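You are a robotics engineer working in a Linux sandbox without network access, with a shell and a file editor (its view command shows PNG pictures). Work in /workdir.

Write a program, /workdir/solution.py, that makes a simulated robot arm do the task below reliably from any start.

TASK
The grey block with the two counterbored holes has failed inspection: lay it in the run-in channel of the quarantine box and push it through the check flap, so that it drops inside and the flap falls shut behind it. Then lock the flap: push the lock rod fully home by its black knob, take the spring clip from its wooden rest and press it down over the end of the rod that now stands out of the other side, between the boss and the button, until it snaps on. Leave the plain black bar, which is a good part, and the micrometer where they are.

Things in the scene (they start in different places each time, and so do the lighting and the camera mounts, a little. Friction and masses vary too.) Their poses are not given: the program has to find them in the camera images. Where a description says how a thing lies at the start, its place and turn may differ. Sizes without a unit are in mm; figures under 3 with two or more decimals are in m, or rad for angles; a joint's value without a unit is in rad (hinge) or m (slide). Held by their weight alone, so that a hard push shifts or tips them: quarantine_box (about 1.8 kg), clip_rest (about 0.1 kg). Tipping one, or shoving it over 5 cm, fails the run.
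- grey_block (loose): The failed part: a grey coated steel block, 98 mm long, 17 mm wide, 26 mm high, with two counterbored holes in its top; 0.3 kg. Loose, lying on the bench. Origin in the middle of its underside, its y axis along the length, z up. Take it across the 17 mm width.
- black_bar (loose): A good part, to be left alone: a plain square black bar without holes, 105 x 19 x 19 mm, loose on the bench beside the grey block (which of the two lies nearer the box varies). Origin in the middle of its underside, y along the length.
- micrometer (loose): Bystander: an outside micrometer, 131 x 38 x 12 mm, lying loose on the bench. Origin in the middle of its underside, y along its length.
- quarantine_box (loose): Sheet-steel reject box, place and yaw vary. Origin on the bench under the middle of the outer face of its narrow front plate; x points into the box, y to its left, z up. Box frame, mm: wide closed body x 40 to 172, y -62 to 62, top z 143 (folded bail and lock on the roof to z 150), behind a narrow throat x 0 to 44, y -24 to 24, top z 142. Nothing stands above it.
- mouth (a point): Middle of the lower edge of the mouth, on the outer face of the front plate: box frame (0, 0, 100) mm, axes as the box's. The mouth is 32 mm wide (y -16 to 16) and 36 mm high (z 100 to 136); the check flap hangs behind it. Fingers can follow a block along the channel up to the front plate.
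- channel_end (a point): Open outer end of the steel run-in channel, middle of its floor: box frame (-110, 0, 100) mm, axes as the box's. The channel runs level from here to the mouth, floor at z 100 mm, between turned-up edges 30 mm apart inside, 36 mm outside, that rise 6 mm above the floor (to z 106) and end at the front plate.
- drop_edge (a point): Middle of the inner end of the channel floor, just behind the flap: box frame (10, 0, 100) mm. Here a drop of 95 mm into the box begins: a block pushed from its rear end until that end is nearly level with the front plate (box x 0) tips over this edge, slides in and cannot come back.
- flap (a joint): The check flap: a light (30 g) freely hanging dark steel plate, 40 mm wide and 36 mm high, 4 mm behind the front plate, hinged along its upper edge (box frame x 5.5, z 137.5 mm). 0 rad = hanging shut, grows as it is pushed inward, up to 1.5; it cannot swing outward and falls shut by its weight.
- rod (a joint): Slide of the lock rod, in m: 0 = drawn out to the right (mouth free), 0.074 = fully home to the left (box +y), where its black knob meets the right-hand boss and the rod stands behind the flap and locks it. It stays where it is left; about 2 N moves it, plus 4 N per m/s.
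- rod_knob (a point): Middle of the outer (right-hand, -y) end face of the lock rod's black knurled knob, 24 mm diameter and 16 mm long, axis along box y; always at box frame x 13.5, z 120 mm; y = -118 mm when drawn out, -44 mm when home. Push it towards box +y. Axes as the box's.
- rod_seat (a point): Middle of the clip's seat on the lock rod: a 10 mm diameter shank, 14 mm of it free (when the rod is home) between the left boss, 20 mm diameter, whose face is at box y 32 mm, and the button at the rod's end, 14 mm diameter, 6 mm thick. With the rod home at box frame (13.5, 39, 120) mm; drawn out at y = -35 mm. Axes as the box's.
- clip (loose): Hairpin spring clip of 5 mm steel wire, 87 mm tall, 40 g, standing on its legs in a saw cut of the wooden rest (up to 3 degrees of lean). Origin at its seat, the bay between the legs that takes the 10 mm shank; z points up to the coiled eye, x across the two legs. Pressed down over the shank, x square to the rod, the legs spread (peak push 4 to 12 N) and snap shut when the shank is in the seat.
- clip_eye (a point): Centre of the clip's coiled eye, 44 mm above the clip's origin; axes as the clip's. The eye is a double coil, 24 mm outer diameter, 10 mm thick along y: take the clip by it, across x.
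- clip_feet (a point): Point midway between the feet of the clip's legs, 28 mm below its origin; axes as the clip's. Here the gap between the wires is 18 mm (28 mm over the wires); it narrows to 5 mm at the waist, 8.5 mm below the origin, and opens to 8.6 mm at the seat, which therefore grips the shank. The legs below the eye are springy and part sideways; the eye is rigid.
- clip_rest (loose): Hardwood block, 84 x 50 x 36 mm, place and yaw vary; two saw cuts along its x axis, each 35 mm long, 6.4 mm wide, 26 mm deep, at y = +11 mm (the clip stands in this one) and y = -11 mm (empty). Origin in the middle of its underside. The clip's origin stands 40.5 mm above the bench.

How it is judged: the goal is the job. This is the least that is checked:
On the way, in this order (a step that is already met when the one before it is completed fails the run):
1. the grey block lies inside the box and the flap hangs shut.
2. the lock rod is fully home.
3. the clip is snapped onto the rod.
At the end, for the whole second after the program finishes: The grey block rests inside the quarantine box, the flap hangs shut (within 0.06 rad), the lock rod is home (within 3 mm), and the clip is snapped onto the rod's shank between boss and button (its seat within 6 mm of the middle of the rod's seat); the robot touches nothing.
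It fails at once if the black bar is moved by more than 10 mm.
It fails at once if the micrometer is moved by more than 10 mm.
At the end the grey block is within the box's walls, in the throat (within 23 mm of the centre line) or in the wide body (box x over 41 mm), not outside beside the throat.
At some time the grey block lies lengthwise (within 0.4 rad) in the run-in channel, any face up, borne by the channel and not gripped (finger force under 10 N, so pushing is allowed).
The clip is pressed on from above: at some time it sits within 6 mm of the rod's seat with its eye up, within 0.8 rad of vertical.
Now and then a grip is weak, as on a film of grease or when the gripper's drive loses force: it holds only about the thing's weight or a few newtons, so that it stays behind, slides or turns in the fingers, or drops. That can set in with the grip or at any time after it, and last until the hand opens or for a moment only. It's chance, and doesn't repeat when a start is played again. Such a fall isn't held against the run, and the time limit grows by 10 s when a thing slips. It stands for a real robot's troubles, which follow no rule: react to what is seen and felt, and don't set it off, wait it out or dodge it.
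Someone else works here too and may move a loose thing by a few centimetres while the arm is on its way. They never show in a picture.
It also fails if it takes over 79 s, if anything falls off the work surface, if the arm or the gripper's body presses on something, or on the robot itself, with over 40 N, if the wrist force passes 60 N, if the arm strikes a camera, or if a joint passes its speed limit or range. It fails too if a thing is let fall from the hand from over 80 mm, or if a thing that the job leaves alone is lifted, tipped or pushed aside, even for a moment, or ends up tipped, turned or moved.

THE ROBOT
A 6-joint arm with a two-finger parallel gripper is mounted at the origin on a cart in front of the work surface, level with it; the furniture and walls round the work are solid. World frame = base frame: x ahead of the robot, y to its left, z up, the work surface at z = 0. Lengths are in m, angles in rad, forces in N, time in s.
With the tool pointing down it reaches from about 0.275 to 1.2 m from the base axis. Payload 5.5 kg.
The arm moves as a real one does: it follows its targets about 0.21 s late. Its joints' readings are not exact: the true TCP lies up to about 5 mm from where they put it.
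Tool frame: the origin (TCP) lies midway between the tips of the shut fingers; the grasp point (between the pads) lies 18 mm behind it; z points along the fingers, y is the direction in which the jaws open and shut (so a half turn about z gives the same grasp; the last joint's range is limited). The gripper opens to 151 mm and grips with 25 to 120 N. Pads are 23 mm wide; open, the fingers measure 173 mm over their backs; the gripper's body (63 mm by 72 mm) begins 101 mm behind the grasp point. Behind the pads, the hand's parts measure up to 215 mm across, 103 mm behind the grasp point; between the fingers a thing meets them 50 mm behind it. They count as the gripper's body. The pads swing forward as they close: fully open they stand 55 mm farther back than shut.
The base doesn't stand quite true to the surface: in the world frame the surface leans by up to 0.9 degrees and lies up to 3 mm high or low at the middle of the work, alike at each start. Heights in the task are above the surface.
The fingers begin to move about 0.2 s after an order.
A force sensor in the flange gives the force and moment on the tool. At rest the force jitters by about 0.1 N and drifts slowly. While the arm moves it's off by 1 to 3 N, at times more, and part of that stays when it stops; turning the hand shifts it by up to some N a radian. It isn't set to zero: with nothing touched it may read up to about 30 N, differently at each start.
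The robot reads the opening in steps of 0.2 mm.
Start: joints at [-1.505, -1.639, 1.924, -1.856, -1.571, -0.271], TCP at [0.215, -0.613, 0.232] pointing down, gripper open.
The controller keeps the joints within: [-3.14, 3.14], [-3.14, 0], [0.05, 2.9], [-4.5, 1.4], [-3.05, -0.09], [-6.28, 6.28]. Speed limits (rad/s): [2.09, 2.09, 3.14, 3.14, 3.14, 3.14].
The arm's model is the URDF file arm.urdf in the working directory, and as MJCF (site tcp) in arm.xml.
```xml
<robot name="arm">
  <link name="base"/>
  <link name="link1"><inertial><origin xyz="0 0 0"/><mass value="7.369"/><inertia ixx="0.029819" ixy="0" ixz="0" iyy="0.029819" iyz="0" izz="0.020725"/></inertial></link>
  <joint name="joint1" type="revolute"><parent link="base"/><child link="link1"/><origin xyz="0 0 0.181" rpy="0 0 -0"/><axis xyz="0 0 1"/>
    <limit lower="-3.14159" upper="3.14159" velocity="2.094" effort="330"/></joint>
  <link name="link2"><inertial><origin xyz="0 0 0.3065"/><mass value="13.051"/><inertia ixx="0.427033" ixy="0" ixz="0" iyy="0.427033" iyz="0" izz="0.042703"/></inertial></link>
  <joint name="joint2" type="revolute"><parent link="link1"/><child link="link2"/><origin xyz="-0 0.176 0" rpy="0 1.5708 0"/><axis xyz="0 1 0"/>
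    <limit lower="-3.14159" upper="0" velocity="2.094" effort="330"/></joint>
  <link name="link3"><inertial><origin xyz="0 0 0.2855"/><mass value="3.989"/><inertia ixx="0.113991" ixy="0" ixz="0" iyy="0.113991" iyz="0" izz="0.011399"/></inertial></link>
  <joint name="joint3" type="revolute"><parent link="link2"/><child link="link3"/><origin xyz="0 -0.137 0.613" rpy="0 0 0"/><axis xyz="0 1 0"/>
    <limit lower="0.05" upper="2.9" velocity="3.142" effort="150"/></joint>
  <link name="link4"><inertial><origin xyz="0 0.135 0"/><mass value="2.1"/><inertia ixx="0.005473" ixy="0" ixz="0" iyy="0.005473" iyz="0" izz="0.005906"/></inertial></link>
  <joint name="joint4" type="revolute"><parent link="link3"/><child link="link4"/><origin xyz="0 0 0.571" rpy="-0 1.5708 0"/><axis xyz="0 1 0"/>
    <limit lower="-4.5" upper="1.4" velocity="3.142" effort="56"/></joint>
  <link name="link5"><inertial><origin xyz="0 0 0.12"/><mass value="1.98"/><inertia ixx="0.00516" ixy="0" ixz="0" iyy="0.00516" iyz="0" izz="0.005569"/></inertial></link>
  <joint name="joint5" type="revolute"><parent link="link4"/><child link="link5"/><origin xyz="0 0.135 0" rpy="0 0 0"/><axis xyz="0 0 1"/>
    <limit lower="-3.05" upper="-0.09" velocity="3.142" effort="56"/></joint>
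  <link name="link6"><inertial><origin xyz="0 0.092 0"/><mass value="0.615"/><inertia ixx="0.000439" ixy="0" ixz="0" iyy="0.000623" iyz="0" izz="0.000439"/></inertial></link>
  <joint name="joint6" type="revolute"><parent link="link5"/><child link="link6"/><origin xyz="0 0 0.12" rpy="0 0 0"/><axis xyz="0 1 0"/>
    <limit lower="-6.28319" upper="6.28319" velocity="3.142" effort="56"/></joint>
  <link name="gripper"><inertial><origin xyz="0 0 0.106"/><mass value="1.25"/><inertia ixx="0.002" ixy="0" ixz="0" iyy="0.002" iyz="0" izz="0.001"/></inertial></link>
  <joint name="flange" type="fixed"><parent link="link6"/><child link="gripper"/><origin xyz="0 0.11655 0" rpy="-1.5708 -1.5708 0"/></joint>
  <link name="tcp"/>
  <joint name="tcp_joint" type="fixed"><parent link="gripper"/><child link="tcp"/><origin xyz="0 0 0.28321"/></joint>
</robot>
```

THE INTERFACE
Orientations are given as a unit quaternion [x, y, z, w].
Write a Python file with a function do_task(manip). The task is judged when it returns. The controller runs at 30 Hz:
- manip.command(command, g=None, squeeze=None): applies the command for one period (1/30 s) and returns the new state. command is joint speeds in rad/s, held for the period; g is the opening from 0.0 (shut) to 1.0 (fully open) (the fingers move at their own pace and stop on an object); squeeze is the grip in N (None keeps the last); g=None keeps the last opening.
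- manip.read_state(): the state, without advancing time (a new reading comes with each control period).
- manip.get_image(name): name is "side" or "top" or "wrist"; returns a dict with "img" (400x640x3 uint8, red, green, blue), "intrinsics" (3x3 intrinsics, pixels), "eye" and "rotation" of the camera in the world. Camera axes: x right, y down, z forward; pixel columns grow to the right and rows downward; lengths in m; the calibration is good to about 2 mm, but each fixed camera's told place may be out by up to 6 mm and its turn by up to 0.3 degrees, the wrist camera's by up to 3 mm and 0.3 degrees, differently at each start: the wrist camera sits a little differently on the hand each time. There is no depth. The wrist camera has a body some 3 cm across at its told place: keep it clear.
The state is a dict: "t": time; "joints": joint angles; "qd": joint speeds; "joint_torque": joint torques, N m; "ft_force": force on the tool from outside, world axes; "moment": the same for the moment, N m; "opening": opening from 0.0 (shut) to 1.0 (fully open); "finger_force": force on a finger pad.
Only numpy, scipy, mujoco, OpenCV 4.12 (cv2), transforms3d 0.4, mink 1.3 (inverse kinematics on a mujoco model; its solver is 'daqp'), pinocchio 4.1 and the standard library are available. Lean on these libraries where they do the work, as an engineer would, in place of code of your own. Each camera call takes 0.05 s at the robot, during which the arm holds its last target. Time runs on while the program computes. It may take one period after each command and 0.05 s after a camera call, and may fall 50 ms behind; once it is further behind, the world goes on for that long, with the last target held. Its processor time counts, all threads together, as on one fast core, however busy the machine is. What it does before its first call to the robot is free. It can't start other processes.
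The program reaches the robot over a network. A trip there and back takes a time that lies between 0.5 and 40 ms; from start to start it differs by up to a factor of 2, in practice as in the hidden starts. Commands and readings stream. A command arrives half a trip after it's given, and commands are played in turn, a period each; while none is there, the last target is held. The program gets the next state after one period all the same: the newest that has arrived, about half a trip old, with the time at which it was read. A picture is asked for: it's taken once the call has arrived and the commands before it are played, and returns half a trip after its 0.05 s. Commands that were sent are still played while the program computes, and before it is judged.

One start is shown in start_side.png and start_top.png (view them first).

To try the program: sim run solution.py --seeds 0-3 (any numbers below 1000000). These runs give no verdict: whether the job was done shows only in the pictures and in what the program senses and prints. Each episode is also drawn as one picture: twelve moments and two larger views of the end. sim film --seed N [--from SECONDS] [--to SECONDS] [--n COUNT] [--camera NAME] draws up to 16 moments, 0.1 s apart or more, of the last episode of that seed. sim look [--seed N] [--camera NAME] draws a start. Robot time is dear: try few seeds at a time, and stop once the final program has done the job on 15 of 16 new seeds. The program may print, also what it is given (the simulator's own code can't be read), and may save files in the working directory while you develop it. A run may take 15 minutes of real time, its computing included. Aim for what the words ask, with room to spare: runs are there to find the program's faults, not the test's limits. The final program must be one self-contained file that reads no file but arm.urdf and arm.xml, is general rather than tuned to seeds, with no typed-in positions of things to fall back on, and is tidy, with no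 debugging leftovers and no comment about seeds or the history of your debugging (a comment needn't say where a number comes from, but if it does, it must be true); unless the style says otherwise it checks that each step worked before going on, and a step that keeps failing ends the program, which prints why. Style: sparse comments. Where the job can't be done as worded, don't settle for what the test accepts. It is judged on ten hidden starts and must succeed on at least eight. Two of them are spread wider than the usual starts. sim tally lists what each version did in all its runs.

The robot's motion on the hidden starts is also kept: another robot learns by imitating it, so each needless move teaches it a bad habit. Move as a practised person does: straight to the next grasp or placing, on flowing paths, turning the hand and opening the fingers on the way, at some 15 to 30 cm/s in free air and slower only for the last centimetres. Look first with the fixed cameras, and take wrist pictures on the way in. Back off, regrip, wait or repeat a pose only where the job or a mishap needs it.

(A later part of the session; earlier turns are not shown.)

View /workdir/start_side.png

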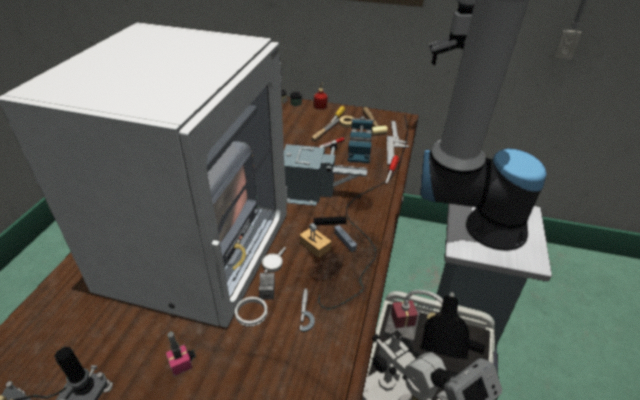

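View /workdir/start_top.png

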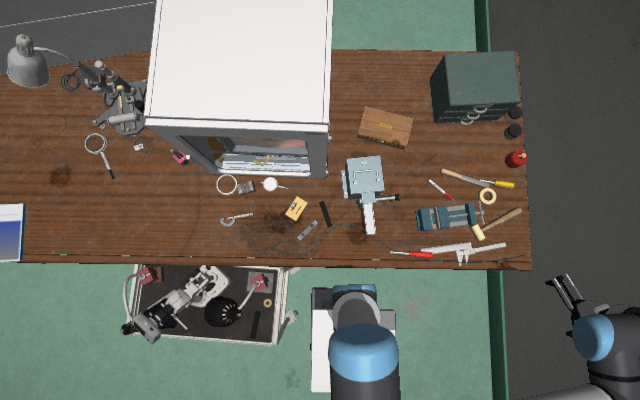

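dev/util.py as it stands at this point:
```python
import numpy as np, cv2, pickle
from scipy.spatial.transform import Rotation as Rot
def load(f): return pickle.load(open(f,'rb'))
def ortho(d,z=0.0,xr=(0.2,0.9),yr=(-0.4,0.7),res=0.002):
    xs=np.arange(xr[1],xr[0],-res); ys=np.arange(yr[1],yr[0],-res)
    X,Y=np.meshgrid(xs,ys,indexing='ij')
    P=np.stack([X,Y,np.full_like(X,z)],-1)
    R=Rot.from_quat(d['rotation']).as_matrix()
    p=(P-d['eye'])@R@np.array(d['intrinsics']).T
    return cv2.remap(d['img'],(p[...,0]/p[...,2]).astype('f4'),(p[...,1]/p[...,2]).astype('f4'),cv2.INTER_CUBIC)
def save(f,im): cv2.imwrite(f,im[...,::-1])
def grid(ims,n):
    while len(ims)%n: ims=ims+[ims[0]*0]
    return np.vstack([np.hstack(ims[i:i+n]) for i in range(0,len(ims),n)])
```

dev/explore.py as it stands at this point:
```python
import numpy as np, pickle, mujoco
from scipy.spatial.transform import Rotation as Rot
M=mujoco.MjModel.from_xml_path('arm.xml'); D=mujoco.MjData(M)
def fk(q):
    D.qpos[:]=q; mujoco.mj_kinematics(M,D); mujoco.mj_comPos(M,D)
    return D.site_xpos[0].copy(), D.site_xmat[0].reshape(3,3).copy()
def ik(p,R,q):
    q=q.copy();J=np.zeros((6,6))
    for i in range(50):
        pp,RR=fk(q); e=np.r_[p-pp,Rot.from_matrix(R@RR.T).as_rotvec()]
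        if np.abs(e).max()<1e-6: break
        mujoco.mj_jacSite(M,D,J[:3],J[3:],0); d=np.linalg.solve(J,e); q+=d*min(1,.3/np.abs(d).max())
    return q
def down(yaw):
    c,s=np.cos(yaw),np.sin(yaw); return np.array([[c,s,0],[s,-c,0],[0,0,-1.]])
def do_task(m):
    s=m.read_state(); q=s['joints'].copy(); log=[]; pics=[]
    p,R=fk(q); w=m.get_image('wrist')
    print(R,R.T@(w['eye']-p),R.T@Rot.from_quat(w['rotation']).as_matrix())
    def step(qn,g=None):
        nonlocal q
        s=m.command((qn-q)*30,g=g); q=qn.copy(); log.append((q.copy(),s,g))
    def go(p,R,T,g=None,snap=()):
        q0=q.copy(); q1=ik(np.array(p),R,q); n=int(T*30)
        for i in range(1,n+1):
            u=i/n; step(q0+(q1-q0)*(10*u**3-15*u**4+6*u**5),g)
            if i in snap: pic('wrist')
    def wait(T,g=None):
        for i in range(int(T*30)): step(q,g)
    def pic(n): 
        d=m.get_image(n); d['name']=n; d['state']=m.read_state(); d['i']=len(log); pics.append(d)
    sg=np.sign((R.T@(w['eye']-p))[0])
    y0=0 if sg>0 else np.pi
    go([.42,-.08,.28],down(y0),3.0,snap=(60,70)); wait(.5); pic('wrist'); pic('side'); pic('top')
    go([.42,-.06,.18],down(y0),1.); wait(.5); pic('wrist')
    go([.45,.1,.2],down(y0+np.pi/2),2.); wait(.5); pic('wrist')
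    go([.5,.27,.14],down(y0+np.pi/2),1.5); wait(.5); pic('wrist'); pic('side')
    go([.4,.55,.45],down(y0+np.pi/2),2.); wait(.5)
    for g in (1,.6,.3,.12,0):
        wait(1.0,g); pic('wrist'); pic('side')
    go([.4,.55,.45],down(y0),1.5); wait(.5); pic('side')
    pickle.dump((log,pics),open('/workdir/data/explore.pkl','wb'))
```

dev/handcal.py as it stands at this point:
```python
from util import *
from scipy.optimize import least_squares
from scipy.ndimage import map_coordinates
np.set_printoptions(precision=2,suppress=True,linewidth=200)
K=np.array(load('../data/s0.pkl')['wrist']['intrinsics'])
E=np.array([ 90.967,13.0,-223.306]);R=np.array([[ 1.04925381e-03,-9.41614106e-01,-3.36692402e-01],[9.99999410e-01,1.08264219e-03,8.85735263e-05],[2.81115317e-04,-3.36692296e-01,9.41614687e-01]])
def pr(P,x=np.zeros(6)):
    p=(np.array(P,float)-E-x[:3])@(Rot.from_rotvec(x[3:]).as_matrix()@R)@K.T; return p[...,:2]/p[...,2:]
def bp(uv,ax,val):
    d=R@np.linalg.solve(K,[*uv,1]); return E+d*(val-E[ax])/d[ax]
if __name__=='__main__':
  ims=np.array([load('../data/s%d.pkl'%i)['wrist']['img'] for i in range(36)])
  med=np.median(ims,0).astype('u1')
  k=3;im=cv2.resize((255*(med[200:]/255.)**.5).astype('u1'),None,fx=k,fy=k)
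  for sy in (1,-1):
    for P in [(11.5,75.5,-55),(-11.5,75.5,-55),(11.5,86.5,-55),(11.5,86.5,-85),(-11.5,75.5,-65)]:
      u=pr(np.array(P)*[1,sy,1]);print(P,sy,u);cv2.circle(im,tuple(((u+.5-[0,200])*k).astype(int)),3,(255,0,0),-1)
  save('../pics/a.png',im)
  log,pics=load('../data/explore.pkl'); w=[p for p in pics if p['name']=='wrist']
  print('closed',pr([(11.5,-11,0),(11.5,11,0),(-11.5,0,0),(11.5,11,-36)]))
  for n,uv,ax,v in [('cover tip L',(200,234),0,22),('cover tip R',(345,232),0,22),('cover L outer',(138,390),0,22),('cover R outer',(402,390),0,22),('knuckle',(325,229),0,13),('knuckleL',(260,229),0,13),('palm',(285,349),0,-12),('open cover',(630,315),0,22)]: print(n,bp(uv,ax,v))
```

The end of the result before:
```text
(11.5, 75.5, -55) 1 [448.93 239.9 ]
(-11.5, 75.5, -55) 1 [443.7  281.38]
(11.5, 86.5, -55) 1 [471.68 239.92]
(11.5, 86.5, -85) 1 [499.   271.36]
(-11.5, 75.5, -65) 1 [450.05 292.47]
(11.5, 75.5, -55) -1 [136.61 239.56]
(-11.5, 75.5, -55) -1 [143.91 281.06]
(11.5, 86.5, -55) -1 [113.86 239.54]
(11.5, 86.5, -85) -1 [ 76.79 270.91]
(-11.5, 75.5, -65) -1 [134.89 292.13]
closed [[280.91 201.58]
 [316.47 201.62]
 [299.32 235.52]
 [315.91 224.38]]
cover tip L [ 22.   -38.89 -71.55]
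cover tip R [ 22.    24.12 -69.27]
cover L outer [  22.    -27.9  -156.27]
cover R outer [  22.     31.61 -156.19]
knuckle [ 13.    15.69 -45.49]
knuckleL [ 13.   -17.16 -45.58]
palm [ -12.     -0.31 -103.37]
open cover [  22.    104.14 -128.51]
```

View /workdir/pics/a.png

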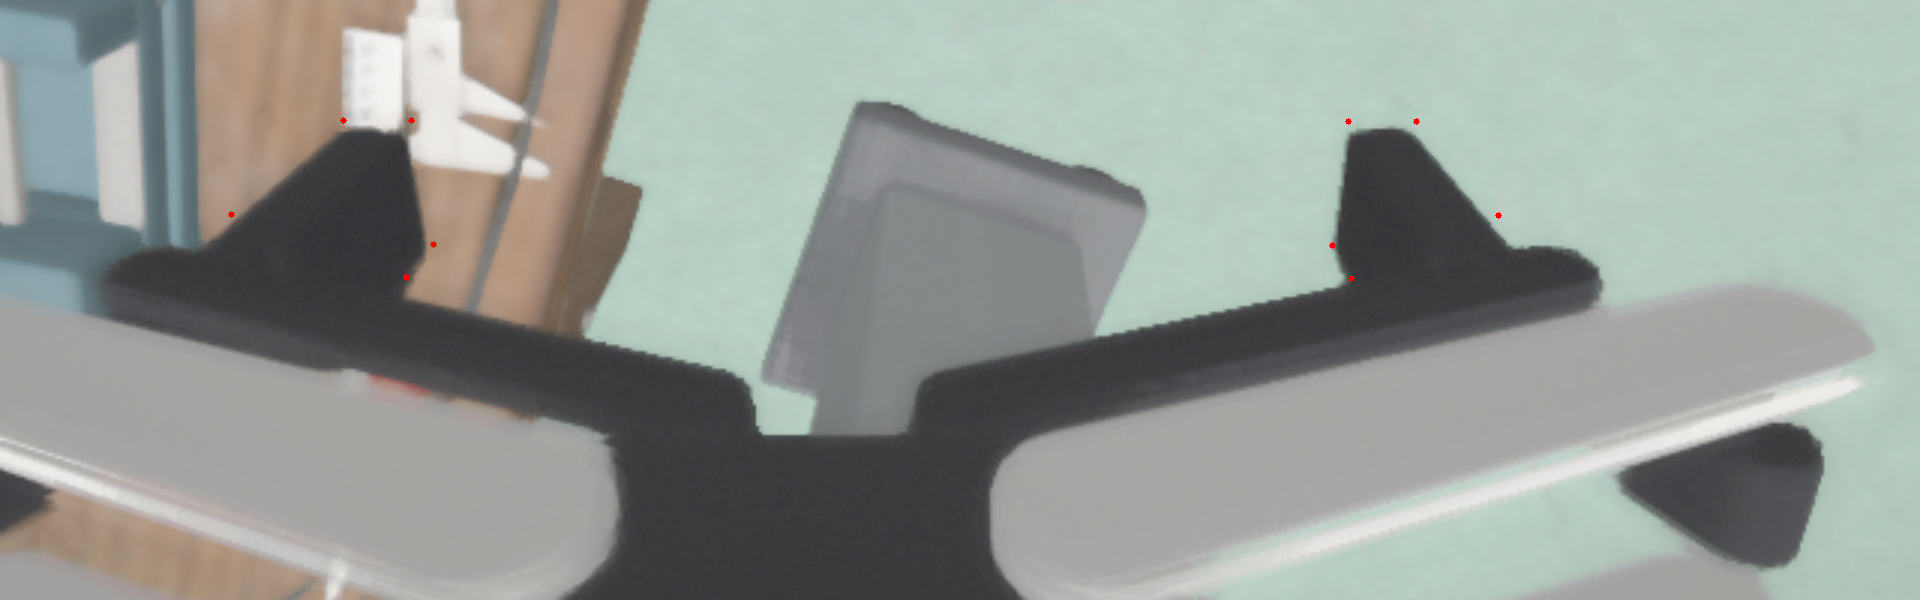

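```bash
cd /workdir; python3 - <<'E'
s=open('dev/explore.py').read()
a=s.index("    sg=np.sign")
s=s[:a]+'''    pic('wrist')
    def T(yaw,pitch=0,roll=0): return down(yaw)@Rot.from_euler('yx',[pitch,roll]).as_matrix()
    def v(p,yaw,pitch=0,roll=0,t=.9,g=None): go(p,T(yaw,pitch,roll),t,g); wait(.3); pic('wrist')
    v([.5,-.15,.25],-1.4,t=2.2)
    v([.52,-.08,.19],-1.57,.0,g=0.16)
    v([.52,-.2,.2],-1.57,-.5)
    v([.45,-.08,.2],-2.4,0,.2,g=0)
    v([.45,-.08,.2],-3.14,0,g=1)
    v([.40,-.06,.16],-3.14,-.5)
    v([.45,0.05,.18],-3.9,0,-.2)
    v([.5,0.05,.16],-4.7,-.4)
    v([.48,0.25,.18],-4.7,0)
    v([.5,0.26,.1],-3.9,0)
    v([.5,0.26,.12],-3.14,0)
    v([.48,0.26,.2],-2.4,0,.2)
    v([.53,0.26,.08],-1.57,0)
    v([.53,0.23,.07],-1.57,-.6)
    v([.48,0.2,.2],-1.57,.3)
    v([.48,0.1,.25],-.8,0)
    v([.5,0.0,.22],0,0)
    v([.52,-0.08,.3],0,.3)
    v([.55,-0.08,.2],0,0)
    pickle.dump((log,pics),open('/workdir/data/cal.pkl','wb'))
'''
s=s.replace("    print(R,R.T","    #")
open('dev/cal.py','w').write(s)
import sys; sys.path.insert(0,'dev')
import cal,numpy as np
print((cal.down(0)@cal.Rot.from_euler('yx',[-.5,0]).as_matrix())[:,2])
E
```

```text
[-0.47942554  0.         -0.87758256]
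```

```bash
cd /workdir; sed -i 's/v(\[.40,-.06,.16\],-3.14,-.5)/v([.47,-.06,.16],-3.14,-.4)/' dev/cal.py; sim run dev/cal.py --seeds 0; cd dev; python3 -c "
from util import *
log,pics=load('../data/cal.pkl')
w=[p['img'] for p in pics[1:]]
save('../pics/a.png',grid(w[:9],3));save('../pics/b.png',grid(w[9:],3))"
```

View /workdir/pics/a.png

View /workdir/pics/b.png

```text
seed 0: ran (26.46 s)
  peaks (forces smoothed over 0.04 s; joint_speed as a share of its limit): {'wrist_N': 3.06, 'joint_speed': 0.77}
seed 0 drawn, picture: /workdir/pics/film_40_0.png
1 run
```

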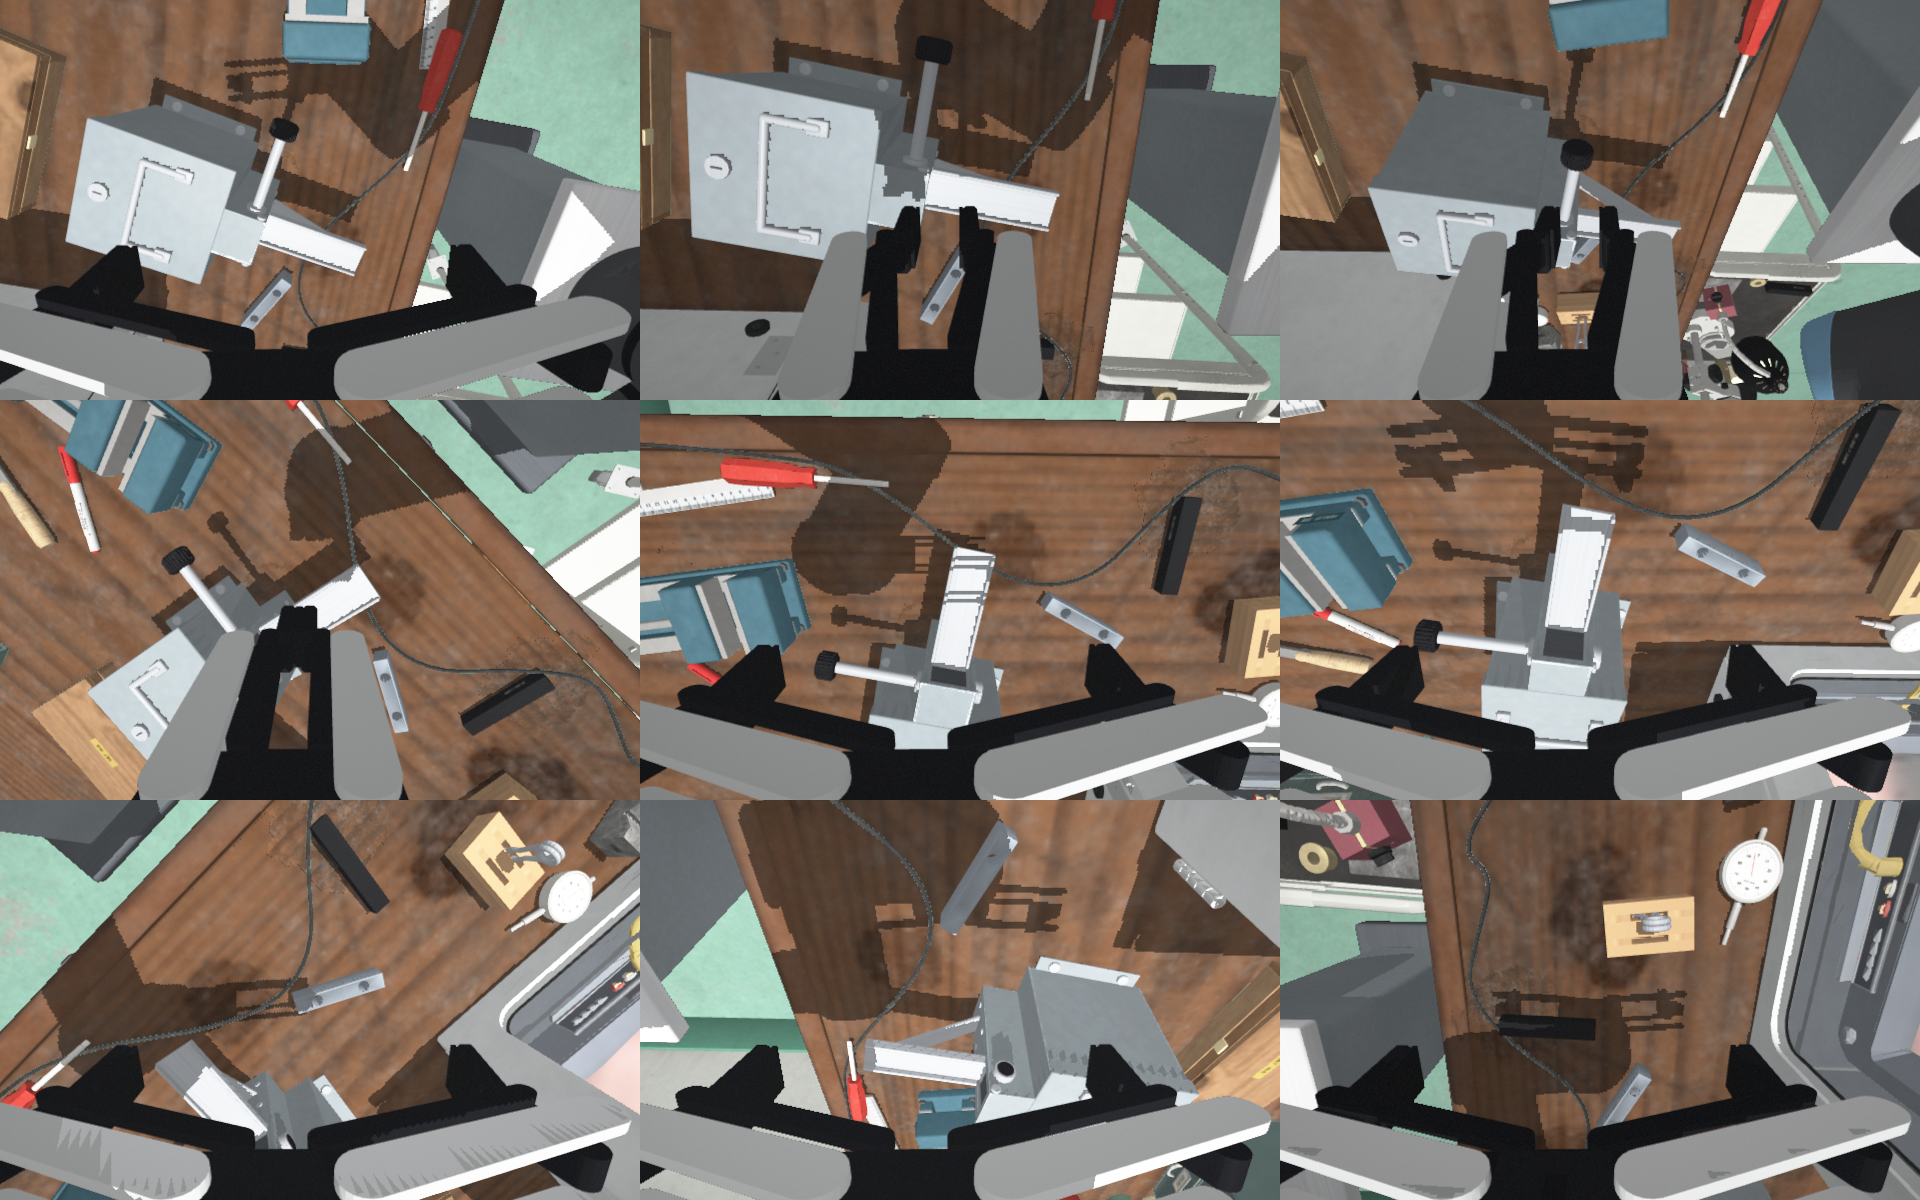

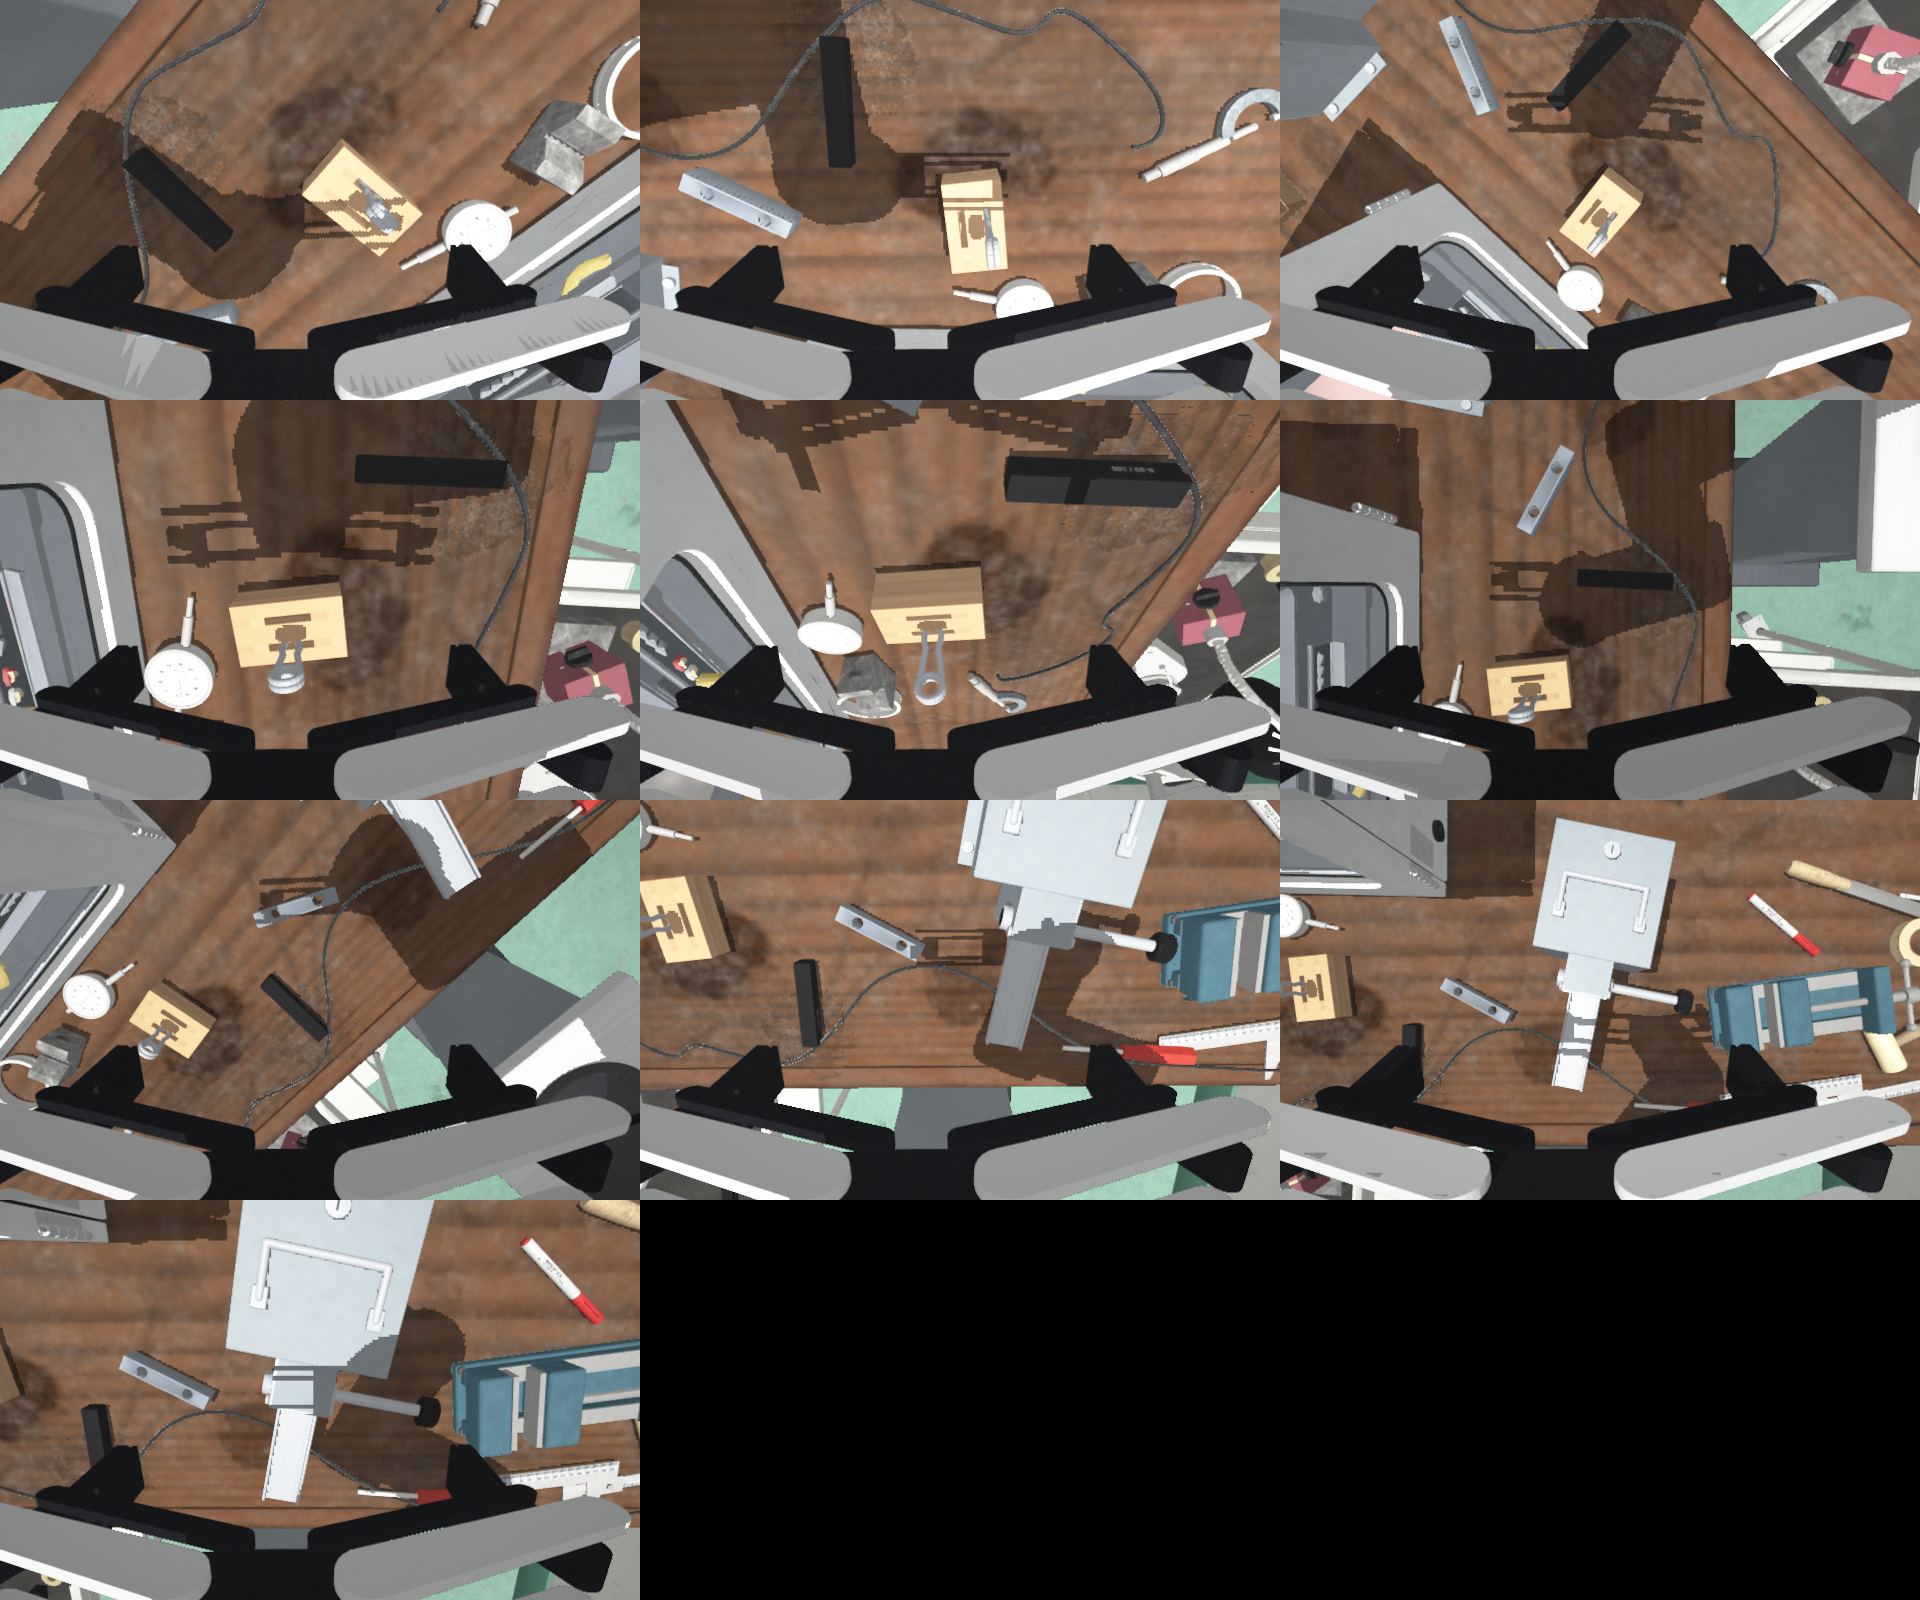

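```bash
cd /workdir/dev; cat > vis.py <<'E'
import itertools
from dataclasses import dataclass, field, replace

import cv2
import mujoco
import numpy as np
from scipy.spatial.transform import Rotation

cv2.setNumThreads(1)
MM = 1e-3


def frame(xyz=(0, 0, 0), rotvec=(0, 0, 0)):
    T = np.eye(4)
    T[:3, :3] = cv2.Rodrigues(np.asarray(rotvec, float))[0]
    T[:3, 3] = xyz
    return T


def apply(T, points):
    return np.asarray(points) @ T[:3, :3].T + T[:3, 3]


def cuboid(x, y, z):
    return MM * np.array(list(itertools.product(x, y, z)), float)


def drum(x, y, z, radius):
    """Cylinder along y, from y[0] to y[1]."""
    turn = np.linspace(0, 2 * np.pi, 20, endpoint=False)
    return MM * np.array([(x + radius * np.cos(a), end, z + radius * np.sin(a)) for a in turn for end in y])


def box_parts(rod):
    return [cuboid((40, 172), (-62, 62), (0, 143)), cuboid((0, 44), (-24, 24), (0, 142)),
            cuboid((-110, 0), (-18, 18), (97, 106)),
            drum(13.5, (-32, 32), 120, 10), drum(13.5, (rod - 118, rod - 102), 120, 12),
            drum(13.5, (rod - 102, 0), 120, 6), drum(13.5, (rod - 28, rod - 22), 120, 7)]


class View:
    def __init__(self, img, K, pose, hidden=None):
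        self.img, self.K, self.pose = img, K, pose
        self.hidden = np.zeros(img.shape[:2], np.uint8) if hidden is None else hidden

    def project(self, points):
        p = (points - self.pose[:3, 3]) @ self.pose[:3, :3] @ self.K.T
        return p[..., :2] / np.maximum(p[..., 2:], 0.02)

    def cover(self, parts, mask=None):
        mask = np.zeros_like(self.hidden) if mask is None else mask
        for part in parts:
            cv2.fillConvexPoly(mask, cv2.convexHull(np.int32(16 * self.project(part))), 1, shift=4)
        return mask


def sample(img, uv, outside=0):
    uv = np.float32(uv)
    return cv2.remap(img, uv[..., 0], uv[..., 1], cv2.INTER_LINEAR, borderValue=outside)


def steel(rgb):
    warm = rgb[..., 0] - rgb[..., 2]
    return -np.clip(warm / (rgb[..., 0] + rgb[..., 2] + 10), 0.03, 0.36) / 0.3, -warm


def pale(rgb):
    return np.log(rgb[..., 1] + 10) / 0.7, rgb[..., 1]


def dark(rgb):
    return -np.log(rgb[..., 1] + 10) / 0.7, -rgb[..., 1]


def outline(view, parts, hidden, spacing):
    points, normals = [], []
    for part in parts:
        uv = view.project(part)
        a = cv2.convexHull(np.float32(uv), returnPoints=False).ravel()
        b = np.roll(a, -1)
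        side = uv[b] - uv[a]
        length = np.hypot(*side.T) + 1e-9
        count = np.minimum(length / spacing + 0.6, 80).astype(int)
        edge = np.repeat(np.arange(len(a)), count)
        along = (np.arange(len(edge)) - (np.cumsum(count) - count)[edge] + 0.5) / count[edge]
        points.append(part[a[edge]] + along[:, None] * (part[b[edge]] - part[a[edge]]))
        normals.append((side[:, ::-1] * (1, -1) / length[:, None])[edge])
    points, normals = np.vstack(points), np.vstack(normals)
    if not len(points):
        return points, normals
    uv = view.project(points)[:, None]
    free = sample(view.cover(parts), uv + normals[:, None] * [[2], [4]], 1).max(1) == 0
    free &= sample(hidden, uv + normals[:, None] * [[-3], [0], [3]], 1).max(1) == 0
    return points[free], normals[free]


def find_edges(view, uv, normals, reach, look):
    steps = np.arange(-reach - 2, reach + 3)
    rgb = np.float32(sample(view.img, uv[:, None] + steps[:, None] * normals[:, None]))
    kind, linear = look(rgb)
    drop = (kind[:, :-4] + kind[:, 1:-3] - kind[:, 3:-1] - kind[:, 4:]) / 2
    best = np.argmax(drop - 0.25 * np.abs(steps[2:-2]) / reach, axis=1)
    rows = np.arange(len(uv))
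    near = linear[rows[:, None], best[:, None] + np.arange(5)]
    contrast = np.maximum(near[:, :1] - near[:, 4:], 1e-3)
    offset = best - reach - 1.5 + np.clip((near[:, 1:4] - near[:, 4:]) / contrast, 0, 1).sum(1)
    return offset, (drop[rows, best] > 0.4) & (contrast[:, 0] > 4)


def edge_jacobian(view, T, points, normals):
    """Pixel shift along the normals per small move and turn of T, in T's own axes."""
    to_camera = np.linalg.inv(view.pose) @ T
    p = apply(to_camera, points)
    gradient = view.K[0, 0] / p[:, 2:] * np.c_[normals, -(normals * p[:, :2]).sum(1) / p[:, 2]]
    gradient = gradient @ to_camera[:3, :3]
    return np.c_[gradient, np.cross(points, gradient)]


def fit(view, parts, T, sigma, look, hidden=None, reaches=(10, 5, 3), spacing=4):
    hidden = view.hidden if hidden is None else hidden
    prior = np.diag(1 / np.square(sigma))
    moved = np.zeros(6)
    for reach in reaches:
        world, normals = outline(view, [apply(T, p) for p in parts], hidden, spacing)
        if len(world) < 10:
            return T, 0, 0
        offset, found = find_edges(view, view.project(world), normals, reach, look)
        J = edge_jacobian(view, T, apply(np.linalg.inv(T), world), normals)
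        step = np.zeros(6)
        for scale in (reach / 2, reach / 4, reach / 6, reach / 6):
            weight = found / (1 + ((offset - J @ step) / scale) ** 2) ** 2
            step = np.linalg.solve((J.T * weight) @ J + prior, (J.T * weight) @ offset - prior @ moved)
        T, moved = T @ frame(step[:3], step[3:]), moved + step
    return T, np.mean(found & (np.abs(offset - J @ step) < 1)), len(world)
E
cat > ba.py <<'E'
from util import *
from vis import *
import explore0 as ex
from scipy.optimize import least_squares
np.set_printoptions(precision=4,suppress=True,linewidth=200)
log,pics=load('../data/cal.pkl'); pics=pics[1:]
def hand(w):
    h=w/2;r=80-np.sqrt(80**2-min(h+.5,76)**2)
    o=[cuboid((-14,14),(-30,30),(-150,-112))]
    for s in (1,-1):
        o+=[p*(1,s,1) for p in [cuboid((-11.5,11.5),(h,h+11),(-r-45,-r)),np.r_[cuboid((-13,13),(h+3,h+21),(-r-42,-r-55)),cuboid((-13,13),(5,20),(-130,))],np.r_[cuboid((-24,24),(h+15,h+37),(-r-62,-r-75)),cuboid((-24,24),(15,37),(-160,))]]]
    return o
def P(e,q): T=np.eye(4);T[:3,:3]=Rot.from_quat(q).as_matrix();T[:3,3]=e;return T
def FK(q): p,R=ex.fk(q);T=np.eye(4);T[:3,:3]=R;T[:3,3]=p;return T
s0=load('../data/s0.pkl');MOUNT=np.linalg.inv(FK(s0['state']['joints']))@P(s0['wrist']['eye'],s0['wrist']['rotation'])
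K0=np.array(pics[0]['intrinsics'])
for p in pics:
    p['T']=P(p['eye'],p['rotation']);H=p['T']@np.linalg.inv(MOUNT);p['q']=ex.ik(H[:3,3],H[:3,:3],p['state']['joints'])
    v=View(p['img'],K0,p['T']);p['hid']=cv2.dilate(v.cover([apply(H,a) for a in hand(151*p['state']['opening'])]),np.ones((7,7)))
objs=[(box_parts(0),frame((.535,-.073,0),(0,0,-.19)),steel),([cuboid((-8.5,8.5),(-49,49),(0,26))],frame((.522,.076,0),(0,0,-.55)),steel),
 ([cuboid((-9.5,9.5),(-52.5,52.5),(0,19))],frame((.438,.169,0),(0,0,1.52)),steel),([cuboid((-42,42),(-25,25),(36,))],frame((.54,.284,0),(0,0,.08)),pale)]
Ts=[]
for (parts,T,look),i in zip(objs,(18,16,16,8)):
    p=pics[i];T,sc,n=fit(View(p['img'],K0,p['T'],p['hid']),parts,T,[.02,.02,.0005,.001,.001,.2],look,reaches=(20,12,6,3));print(T[:3,3],sc,n);Ts.append(T)
def views(x):
    K=K0.copy();K[0,0]+=x[0];K[1,1]+=x[0];K[0,2]+=x[1];K[1,2]+=x[2]
    return [View(p['img'],K,FK(p['q']+x[9:15])@frame(x[3:6],x[6:9])@MOUNT,p['hid']) for p in pics]
def poses(x): return [T@frame(x[17+6*k:20+6*k],x[20+6*k:23+6*k]) for k,T in enumerate(Ts)]
def run(sig):
  x=np.zeros(17+24)
  for reach in (12,8,4,3,3):
    obs=[]
    for i,v in enumerate(views(x)):
        for k,T in enumerate(poses(x)):
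            w,n=outline(v,[apply(T,a) for a in objs[k][0]],v.hidden,4)
            if len(w)<10: continue
            uv=v.project(w);o,f=find_edges(v,uv,n,reach,objs[k][2])
            obs.append((i,k,apply(np.linalg.inv(T),w)[f],n[f],(uv+o[:,None]*n)[f]))
    def res(x):
        V=views(x);TT=poses(x);r=[]
        for i,k,w,n,uv in obs:
            u=V[i].project(apply(TT[k],w));c=u-K0[:2,2];u=u+c*x[15]*((c**2).sum(1)/383**2)[:,None]
            e=((u-uv)*n).sum(1)+x[16];sc=reach/6;r.append(np.sign(e)*sc*np.sqrt(np.log1p((e/sc)**2)))
        return np.r_[np.concatenate(r),x[:17]/sig]
    a=least_squares(res,x,x_scale='jac',max_nfev=12);x=a.x
  print('intr',x[:3],'mount mm',x[3:6]*1e3,'deg',np.degrees(x[6:9]),'joints',x[9:15],'k1,bias',x[15:17],'med',np.median(np.abs(a.fun)),a.cost)
  print('cam shift',1e3*((frame(x[3:6],x[6:9])@MOUNT)[:3,3]-MOUNT[:3,3]))
  for T in poses(x): print(T[:3,3],np.degrees(Rot.from_matrix(T[:3,:3]).as_euler('zyx')),T[:3,2])
  v=views(x)[0];v.pose=frame(x[3:6],x[6:9])@MOUNT;print('tips',v.project(MM*np.array([(11.5,75.5,-55),(-11.5,75.5,-55),(11.5,-75.5,-55),(-11.5,-75.5,-55),(11.5,0,0)])).round(1).tolist())
  return x
if __name__=='__main__':
  run(np.array([1e-4]*3+[.01]*3+[.02]*3+[.003]*5+[1e-6,1e-6,1]))
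  x=run(np.array([10]*3+[.01]*3+[.02]*3+[.003]*5+[1e-6,.1,1]))
  V=views(x);pickle.dump(([(v.img,v.K,v.pose,v.hidden) for v in V],poses(x),x),open('../data/ba.pkl','wb'))
  out=[]
  for v in V:
    im=cv2.resize(v.img,None,fx=1.5,fy=1.5);im[cv2.resize(v.hidden,None,fx=1.5,fy=1.5)>0,2]=160
    for k,T in enumerate(poses(x)):
        w,n=outline(v,[apply(T,a) for a in objs[k][0]],v.hidden,4)
        for u in v.project(w): cv2.circle(im,tuple(((u+.5)*1.5).astype(int)),1,(0,255,0),-1)
    out.append(im)
  save('../pics/a.png',grid([out[i] for i in (0,1,2,5,7,16)],2))
E
sed "s#'arm.xml'#'/workdir/arm.xml'#" explore.py > explore0.py; time python3 ba.py
```

View /workdir/pics/a.png

```text
[ 0.5315 -0.0754 -0.0001] 0.8188976377952756 254
[0.5208 0.0755 0.0001] 1.0 56
[ 0.4349  0.1707 -0.    ] 0.8113207547169812 53
[0.5399 0.2835 0.0002] 1.0 71
intr [-0.  0.  0.] mount mm [ 2.054  -0.2754  1.0395] deg [-0.2629  0.1183 -0.2604] joints [ 0.      0.0002  0.0026  0.0011  0.002  -0.    ] k1,bias [-0.     -0.0067] med 0.16821656719588338 272.54057217960514
cam shift [ 1.6486 -1.7132  0.7958]
[ 0.5319 -0.0733 -0.0031] [-10.9224   0.0412   0.1738] [ 0.0007 -0.003   1.    ]
[ 0.5211  0.0768 -0.0025] [-28.4934  -0.6399  -0.2916] [-0.0112  0.0051  0.9999]
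[ 0.4347  0.1713 -0.0021] [87.7176  0.217  -0.462 ] [0.0038 0.0081 1.    ]
[ 0.5373  0.2874 -0.0014] [ 5.9623 -0.1473  0.7419] [-0.0026 -0.0129  0.9999]
tips [[450.0, 244.8], [444.6, 286.1], [137.1, 243.8], [144.1, 285.3], [299.2, 205.3]]
intr [0.0422 0.1144 0.2653] mount mm [ 1.8985 -0.184   0.9988] deg [-0.2717  0.0839 -0.2662] joints [ 0.     -0.0001  0.0027  0.0011  0.0021 -0.    ] k1,bias [-0.0008 -0.0074] med 0.1690776017382326 272.8668050710985
cam shift [ 1.6284 -1.6654  0.8077]
[ 0.5319 -0.0733 -0.003 ] [-10.9244   0.0214   0.1731] [ 0.0004 -0.003   1.    ]
[ 0.5211  0.0768 -0.0025] [-28.4893  -0.6434  -0.2915] [-0.0112  0.0051  0.9999]
[ 0.4347  0.1714 -0.0021] [87.7284  0.1953 -0.4265] [0.0034 0.0074 1.    ]
[ 0.5373  0.2874 -0.0013] [ 5.9653 -0.1627  0.73  ] [-0.0028 -0.0127  0.9999]
tips [[450.0, 244.8], [444.5, 286.1], [137.0, 243.8], [144.0, 285.3], [299.2, 205.3]]

real	0m9.646s
user	0m33.590s
sys	0m0.138s
```

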